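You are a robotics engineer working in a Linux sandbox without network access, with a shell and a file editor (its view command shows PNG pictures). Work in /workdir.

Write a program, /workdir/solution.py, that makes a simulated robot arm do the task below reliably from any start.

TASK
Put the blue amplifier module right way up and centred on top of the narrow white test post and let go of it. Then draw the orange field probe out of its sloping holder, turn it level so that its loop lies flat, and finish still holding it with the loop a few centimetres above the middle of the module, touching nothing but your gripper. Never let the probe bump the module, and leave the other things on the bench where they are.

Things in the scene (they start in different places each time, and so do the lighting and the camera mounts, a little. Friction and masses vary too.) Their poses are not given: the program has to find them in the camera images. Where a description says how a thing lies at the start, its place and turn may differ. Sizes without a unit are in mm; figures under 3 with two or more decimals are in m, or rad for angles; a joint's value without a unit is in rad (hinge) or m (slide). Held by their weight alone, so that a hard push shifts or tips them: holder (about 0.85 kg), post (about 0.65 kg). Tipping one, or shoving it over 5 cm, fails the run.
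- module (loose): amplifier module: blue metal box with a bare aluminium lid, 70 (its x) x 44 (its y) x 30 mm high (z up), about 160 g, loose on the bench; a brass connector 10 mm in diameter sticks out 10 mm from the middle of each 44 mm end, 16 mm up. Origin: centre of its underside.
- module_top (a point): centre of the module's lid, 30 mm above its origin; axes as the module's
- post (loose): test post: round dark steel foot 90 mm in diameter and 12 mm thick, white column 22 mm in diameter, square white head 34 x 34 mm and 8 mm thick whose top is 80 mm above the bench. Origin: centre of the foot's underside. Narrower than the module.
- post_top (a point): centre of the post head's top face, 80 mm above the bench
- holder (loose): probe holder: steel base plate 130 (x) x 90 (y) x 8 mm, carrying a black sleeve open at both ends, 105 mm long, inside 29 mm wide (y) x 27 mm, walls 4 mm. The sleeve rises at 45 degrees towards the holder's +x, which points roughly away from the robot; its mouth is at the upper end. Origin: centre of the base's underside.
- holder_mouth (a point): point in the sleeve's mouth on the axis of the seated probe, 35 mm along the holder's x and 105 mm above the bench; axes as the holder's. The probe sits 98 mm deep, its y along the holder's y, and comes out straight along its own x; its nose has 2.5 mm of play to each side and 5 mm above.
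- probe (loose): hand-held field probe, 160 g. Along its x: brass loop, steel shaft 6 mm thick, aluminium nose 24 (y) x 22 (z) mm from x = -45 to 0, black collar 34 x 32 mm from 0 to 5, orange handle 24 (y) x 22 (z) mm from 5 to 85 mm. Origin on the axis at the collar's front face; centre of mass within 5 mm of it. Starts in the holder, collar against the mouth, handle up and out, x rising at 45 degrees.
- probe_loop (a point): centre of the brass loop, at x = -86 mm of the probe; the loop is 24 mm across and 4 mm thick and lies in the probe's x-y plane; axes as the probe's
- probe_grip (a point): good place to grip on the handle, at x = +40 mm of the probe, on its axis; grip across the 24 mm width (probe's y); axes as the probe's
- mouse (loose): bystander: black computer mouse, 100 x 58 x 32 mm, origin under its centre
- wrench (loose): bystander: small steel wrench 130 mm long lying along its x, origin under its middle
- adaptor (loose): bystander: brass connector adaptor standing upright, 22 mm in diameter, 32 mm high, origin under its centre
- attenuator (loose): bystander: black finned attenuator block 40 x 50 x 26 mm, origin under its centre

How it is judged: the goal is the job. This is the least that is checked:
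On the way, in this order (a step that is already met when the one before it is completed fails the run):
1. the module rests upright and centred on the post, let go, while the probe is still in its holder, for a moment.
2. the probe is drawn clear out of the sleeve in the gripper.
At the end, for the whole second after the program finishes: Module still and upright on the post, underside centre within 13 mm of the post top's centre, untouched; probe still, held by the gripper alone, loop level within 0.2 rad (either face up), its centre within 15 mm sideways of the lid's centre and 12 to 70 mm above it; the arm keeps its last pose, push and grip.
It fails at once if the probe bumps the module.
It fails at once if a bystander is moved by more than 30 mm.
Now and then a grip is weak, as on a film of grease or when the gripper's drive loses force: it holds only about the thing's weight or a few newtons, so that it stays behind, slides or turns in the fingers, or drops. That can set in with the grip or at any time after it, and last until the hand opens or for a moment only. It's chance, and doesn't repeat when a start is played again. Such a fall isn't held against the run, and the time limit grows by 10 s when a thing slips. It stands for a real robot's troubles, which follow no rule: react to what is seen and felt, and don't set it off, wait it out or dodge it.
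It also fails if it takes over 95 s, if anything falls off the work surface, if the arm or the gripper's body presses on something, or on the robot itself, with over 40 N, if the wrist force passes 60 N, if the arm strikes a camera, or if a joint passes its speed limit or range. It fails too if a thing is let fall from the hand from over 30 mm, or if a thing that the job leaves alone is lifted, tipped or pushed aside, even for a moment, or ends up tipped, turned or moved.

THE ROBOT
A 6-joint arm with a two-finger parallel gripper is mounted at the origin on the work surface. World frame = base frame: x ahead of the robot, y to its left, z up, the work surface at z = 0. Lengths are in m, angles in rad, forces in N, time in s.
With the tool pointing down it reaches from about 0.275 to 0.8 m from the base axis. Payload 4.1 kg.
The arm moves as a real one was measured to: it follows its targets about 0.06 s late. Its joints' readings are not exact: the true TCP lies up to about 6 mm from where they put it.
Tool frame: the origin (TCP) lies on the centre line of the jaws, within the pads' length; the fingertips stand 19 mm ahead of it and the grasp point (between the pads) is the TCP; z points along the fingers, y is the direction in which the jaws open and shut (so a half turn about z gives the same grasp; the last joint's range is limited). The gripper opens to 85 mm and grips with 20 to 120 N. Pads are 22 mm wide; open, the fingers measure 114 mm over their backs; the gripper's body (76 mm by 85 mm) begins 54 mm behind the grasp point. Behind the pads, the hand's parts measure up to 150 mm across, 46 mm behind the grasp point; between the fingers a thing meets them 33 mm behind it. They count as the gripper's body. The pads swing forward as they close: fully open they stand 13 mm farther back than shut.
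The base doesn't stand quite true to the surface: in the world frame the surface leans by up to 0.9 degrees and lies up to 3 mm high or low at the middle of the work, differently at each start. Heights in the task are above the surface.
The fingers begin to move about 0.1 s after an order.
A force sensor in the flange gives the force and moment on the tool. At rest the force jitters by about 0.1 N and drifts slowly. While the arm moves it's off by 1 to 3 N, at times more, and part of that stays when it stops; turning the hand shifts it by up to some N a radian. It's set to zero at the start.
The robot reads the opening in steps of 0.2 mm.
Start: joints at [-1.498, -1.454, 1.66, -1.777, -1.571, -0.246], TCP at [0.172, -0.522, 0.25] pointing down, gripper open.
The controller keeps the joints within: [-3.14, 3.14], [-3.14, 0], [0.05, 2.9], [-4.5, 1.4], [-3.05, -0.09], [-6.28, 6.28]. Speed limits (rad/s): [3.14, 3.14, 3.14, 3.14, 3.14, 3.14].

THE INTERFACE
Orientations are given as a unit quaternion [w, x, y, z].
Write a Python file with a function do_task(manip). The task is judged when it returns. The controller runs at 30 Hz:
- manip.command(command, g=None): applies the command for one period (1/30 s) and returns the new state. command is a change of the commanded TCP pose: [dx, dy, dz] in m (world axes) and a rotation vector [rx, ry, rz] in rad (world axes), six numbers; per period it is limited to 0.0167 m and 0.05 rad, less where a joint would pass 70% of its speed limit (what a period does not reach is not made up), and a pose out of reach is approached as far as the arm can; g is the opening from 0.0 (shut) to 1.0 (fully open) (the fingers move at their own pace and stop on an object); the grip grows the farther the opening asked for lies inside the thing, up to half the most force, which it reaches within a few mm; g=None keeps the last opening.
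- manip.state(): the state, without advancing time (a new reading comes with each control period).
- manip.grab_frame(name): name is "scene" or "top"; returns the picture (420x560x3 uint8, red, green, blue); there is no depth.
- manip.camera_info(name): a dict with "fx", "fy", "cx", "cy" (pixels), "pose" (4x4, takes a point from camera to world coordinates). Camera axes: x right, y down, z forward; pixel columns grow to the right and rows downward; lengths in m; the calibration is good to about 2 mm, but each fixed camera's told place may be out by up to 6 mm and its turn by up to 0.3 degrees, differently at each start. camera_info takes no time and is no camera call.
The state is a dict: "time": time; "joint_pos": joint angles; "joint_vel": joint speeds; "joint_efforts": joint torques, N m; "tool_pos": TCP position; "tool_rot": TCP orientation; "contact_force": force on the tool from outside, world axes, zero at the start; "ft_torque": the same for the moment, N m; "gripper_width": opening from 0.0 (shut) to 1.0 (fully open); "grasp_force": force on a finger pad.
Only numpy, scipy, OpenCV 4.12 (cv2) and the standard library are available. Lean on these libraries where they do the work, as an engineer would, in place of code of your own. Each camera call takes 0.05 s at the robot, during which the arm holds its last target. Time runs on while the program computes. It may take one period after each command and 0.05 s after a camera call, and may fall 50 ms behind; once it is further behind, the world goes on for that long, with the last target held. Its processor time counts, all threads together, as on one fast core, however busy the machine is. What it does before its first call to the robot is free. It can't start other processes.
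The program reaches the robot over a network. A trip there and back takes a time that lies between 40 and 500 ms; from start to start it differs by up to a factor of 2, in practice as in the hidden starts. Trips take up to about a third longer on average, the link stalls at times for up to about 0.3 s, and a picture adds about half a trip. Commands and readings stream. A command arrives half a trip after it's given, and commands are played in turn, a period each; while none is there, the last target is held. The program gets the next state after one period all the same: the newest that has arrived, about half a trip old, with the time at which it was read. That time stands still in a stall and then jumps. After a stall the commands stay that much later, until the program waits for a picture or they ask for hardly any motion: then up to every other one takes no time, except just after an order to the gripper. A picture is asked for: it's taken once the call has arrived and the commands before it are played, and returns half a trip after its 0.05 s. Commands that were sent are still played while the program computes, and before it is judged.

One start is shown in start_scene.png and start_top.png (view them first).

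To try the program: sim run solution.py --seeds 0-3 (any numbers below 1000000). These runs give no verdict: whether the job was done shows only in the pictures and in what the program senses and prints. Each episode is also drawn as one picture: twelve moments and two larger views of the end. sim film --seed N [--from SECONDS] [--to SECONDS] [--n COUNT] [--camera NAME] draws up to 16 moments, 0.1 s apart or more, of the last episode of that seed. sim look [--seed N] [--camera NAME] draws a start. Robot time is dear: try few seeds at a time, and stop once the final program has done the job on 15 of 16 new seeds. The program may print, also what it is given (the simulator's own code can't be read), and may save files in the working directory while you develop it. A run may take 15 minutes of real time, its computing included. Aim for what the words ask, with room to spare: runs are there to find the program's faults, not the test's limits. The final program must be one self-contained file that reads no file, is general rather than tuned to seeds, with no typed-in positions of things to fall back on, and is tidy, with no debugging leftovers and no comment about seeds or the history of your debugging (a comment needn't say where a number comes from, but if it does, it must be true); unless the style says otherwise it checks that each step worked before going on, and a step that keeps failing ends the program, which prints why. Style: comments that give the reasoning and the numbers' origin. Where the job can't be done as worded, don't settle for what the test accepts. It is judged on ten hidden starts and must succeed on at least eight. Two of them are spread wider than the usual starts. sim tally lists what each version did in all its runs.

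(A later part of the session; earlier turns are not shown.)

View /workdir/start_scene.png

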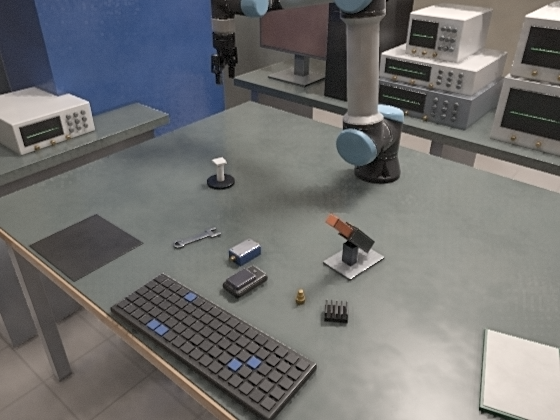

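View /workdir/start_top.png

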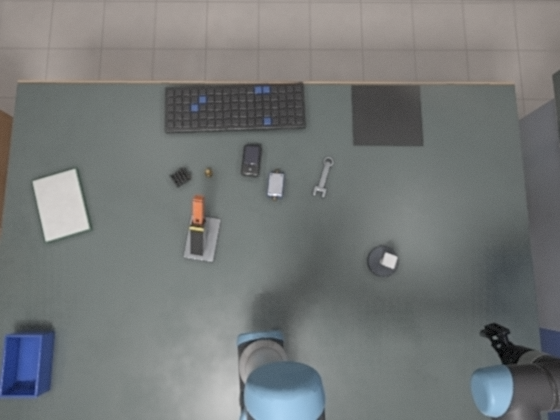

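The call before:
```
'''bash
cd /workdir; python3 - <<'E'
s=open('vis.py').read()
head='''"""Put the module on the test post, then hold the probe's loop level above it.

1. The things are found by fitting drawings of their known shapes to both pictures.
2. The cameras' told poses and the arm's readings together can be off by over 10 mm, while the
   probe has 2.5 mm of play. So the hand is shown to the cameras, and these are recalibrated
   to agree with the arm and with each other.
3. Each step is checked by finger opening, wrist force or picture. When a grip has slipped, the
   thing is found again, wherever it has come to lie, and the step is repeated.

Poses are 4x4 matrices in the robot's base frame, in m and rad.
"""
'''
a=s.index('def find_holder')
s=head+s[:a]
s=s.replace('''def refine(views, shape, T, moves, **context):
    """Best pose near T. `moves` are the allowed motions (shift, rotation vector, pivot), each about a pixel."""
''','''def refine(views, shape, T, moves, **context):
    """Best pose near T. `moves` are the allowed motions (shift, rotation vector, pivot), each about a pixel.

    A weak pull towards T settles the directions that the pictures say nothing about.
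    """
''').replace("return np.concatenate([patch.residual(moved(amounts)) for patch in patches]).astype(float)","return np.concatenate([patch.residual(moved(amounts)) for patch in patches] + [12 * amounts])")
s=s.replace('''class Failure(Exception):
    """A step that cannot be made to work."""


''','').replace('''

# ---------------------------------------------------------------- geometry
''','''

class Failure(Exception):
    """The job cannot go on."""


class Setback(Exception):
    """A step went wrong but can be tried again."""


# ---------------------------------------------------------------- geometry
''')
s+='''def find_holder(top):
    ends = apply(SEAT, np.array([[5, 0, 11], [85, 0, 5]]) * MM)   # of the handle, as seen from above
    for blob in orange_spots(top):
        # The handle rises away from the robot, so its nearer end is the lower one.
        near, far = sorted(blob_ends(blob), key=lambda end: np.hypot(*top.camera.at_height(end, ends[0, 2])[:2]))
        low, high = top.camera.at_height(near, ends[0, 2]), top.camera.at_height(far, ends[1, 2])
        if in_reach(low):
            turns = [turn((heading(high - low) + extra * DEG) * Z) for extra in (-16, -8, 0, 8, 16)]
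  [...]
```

View /workdir/pics/z.png

```text
c00 [2, 2, 2] 0.9 cost 0.0 crowd 0 known 0 2.1 0.4
c01 [2, 2, 2] 1.5 cost 0.0 crowd 0 known 0 1.5 0.4
c02 [2, 2, 2] 0.6 cost 0.0 crowd 0 known 0 1.5 0.3
c03 [2, 2, 2] 1.7 cost 0.0 crowd 0 known 0 1.7 0.4
c04 [2, 2, 2] 0.9 cost 0.0 crowd 0 known 0 1.7 0.4
c05 [2, 2, 2] 1.9 cost 0.0 crowd 0 known 0 1.8 0.3
c06 [2, 2, 2] 0.3 cost 0.0 crowd 0 known 0 1.5 0.3
c07 [2, 2, 2] 0.6 cost 0.0 crowd 0 known 0 1.7 0.3
c08 [2, 2, 2] 1.7 cost 0.0 crowd 0 known 0 1.4 0.4
c09 [2, 2, 2] 0.3 cost 0.0 crowd 0 known 0 1.5 0.3
c10 [2, 2, 2] 1.1 cost 1.2 crowd 0 known 0 1.7 0.4
c11 [2, 2, 2] 0.4 cost 0.0 crowd 0 known 0 1.7 0.3
c12 [2, 2, 2] 0.8 cost 0.0 crowd 0 known 0 1.4 0.3
c13 [2, 2, 2] 0.5 cost 0.0 crowd 0 known 0 1.8 0.3
c14 [2, 2, 2] 0.8 cost 0.0 crowd 0 known 0 1.3 0.3
c15 [2, 2, 2] 1.1 cost 0.0 crowd 0 known 0 1.6 0.3
c16 [2, 2, 2] 1.1 cost 0.0 crowd 0 known 0 1.4 0.3
c17 [2, 2, 2] 1.2 cost 0.0 crowd 0 known 0 1.6 0.3
c18 [2, 2, 2] 1.0 cost 0.0 crowd 0 known 0 2.1 0.3
c19 [2, 2, 2] 0.8 cost 0.0 crowd 0 known 0 1.5 0.3
c20 [2, 2, 2] 1.1 cost 0.0 crowd 0 known 0 1.4 0.3
c21 [2, 2, 2] 0.7 cost 0.0 crowd 0 known 0 1.3 0.3
c22 [2, 2, 2] 0.7 cost 0.0 crowd 0 known 0 1.7 0.3
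c23 [2, 2, 2] 0.7 cost 0.0 crowd 0 known 0 1.5 0.3
```

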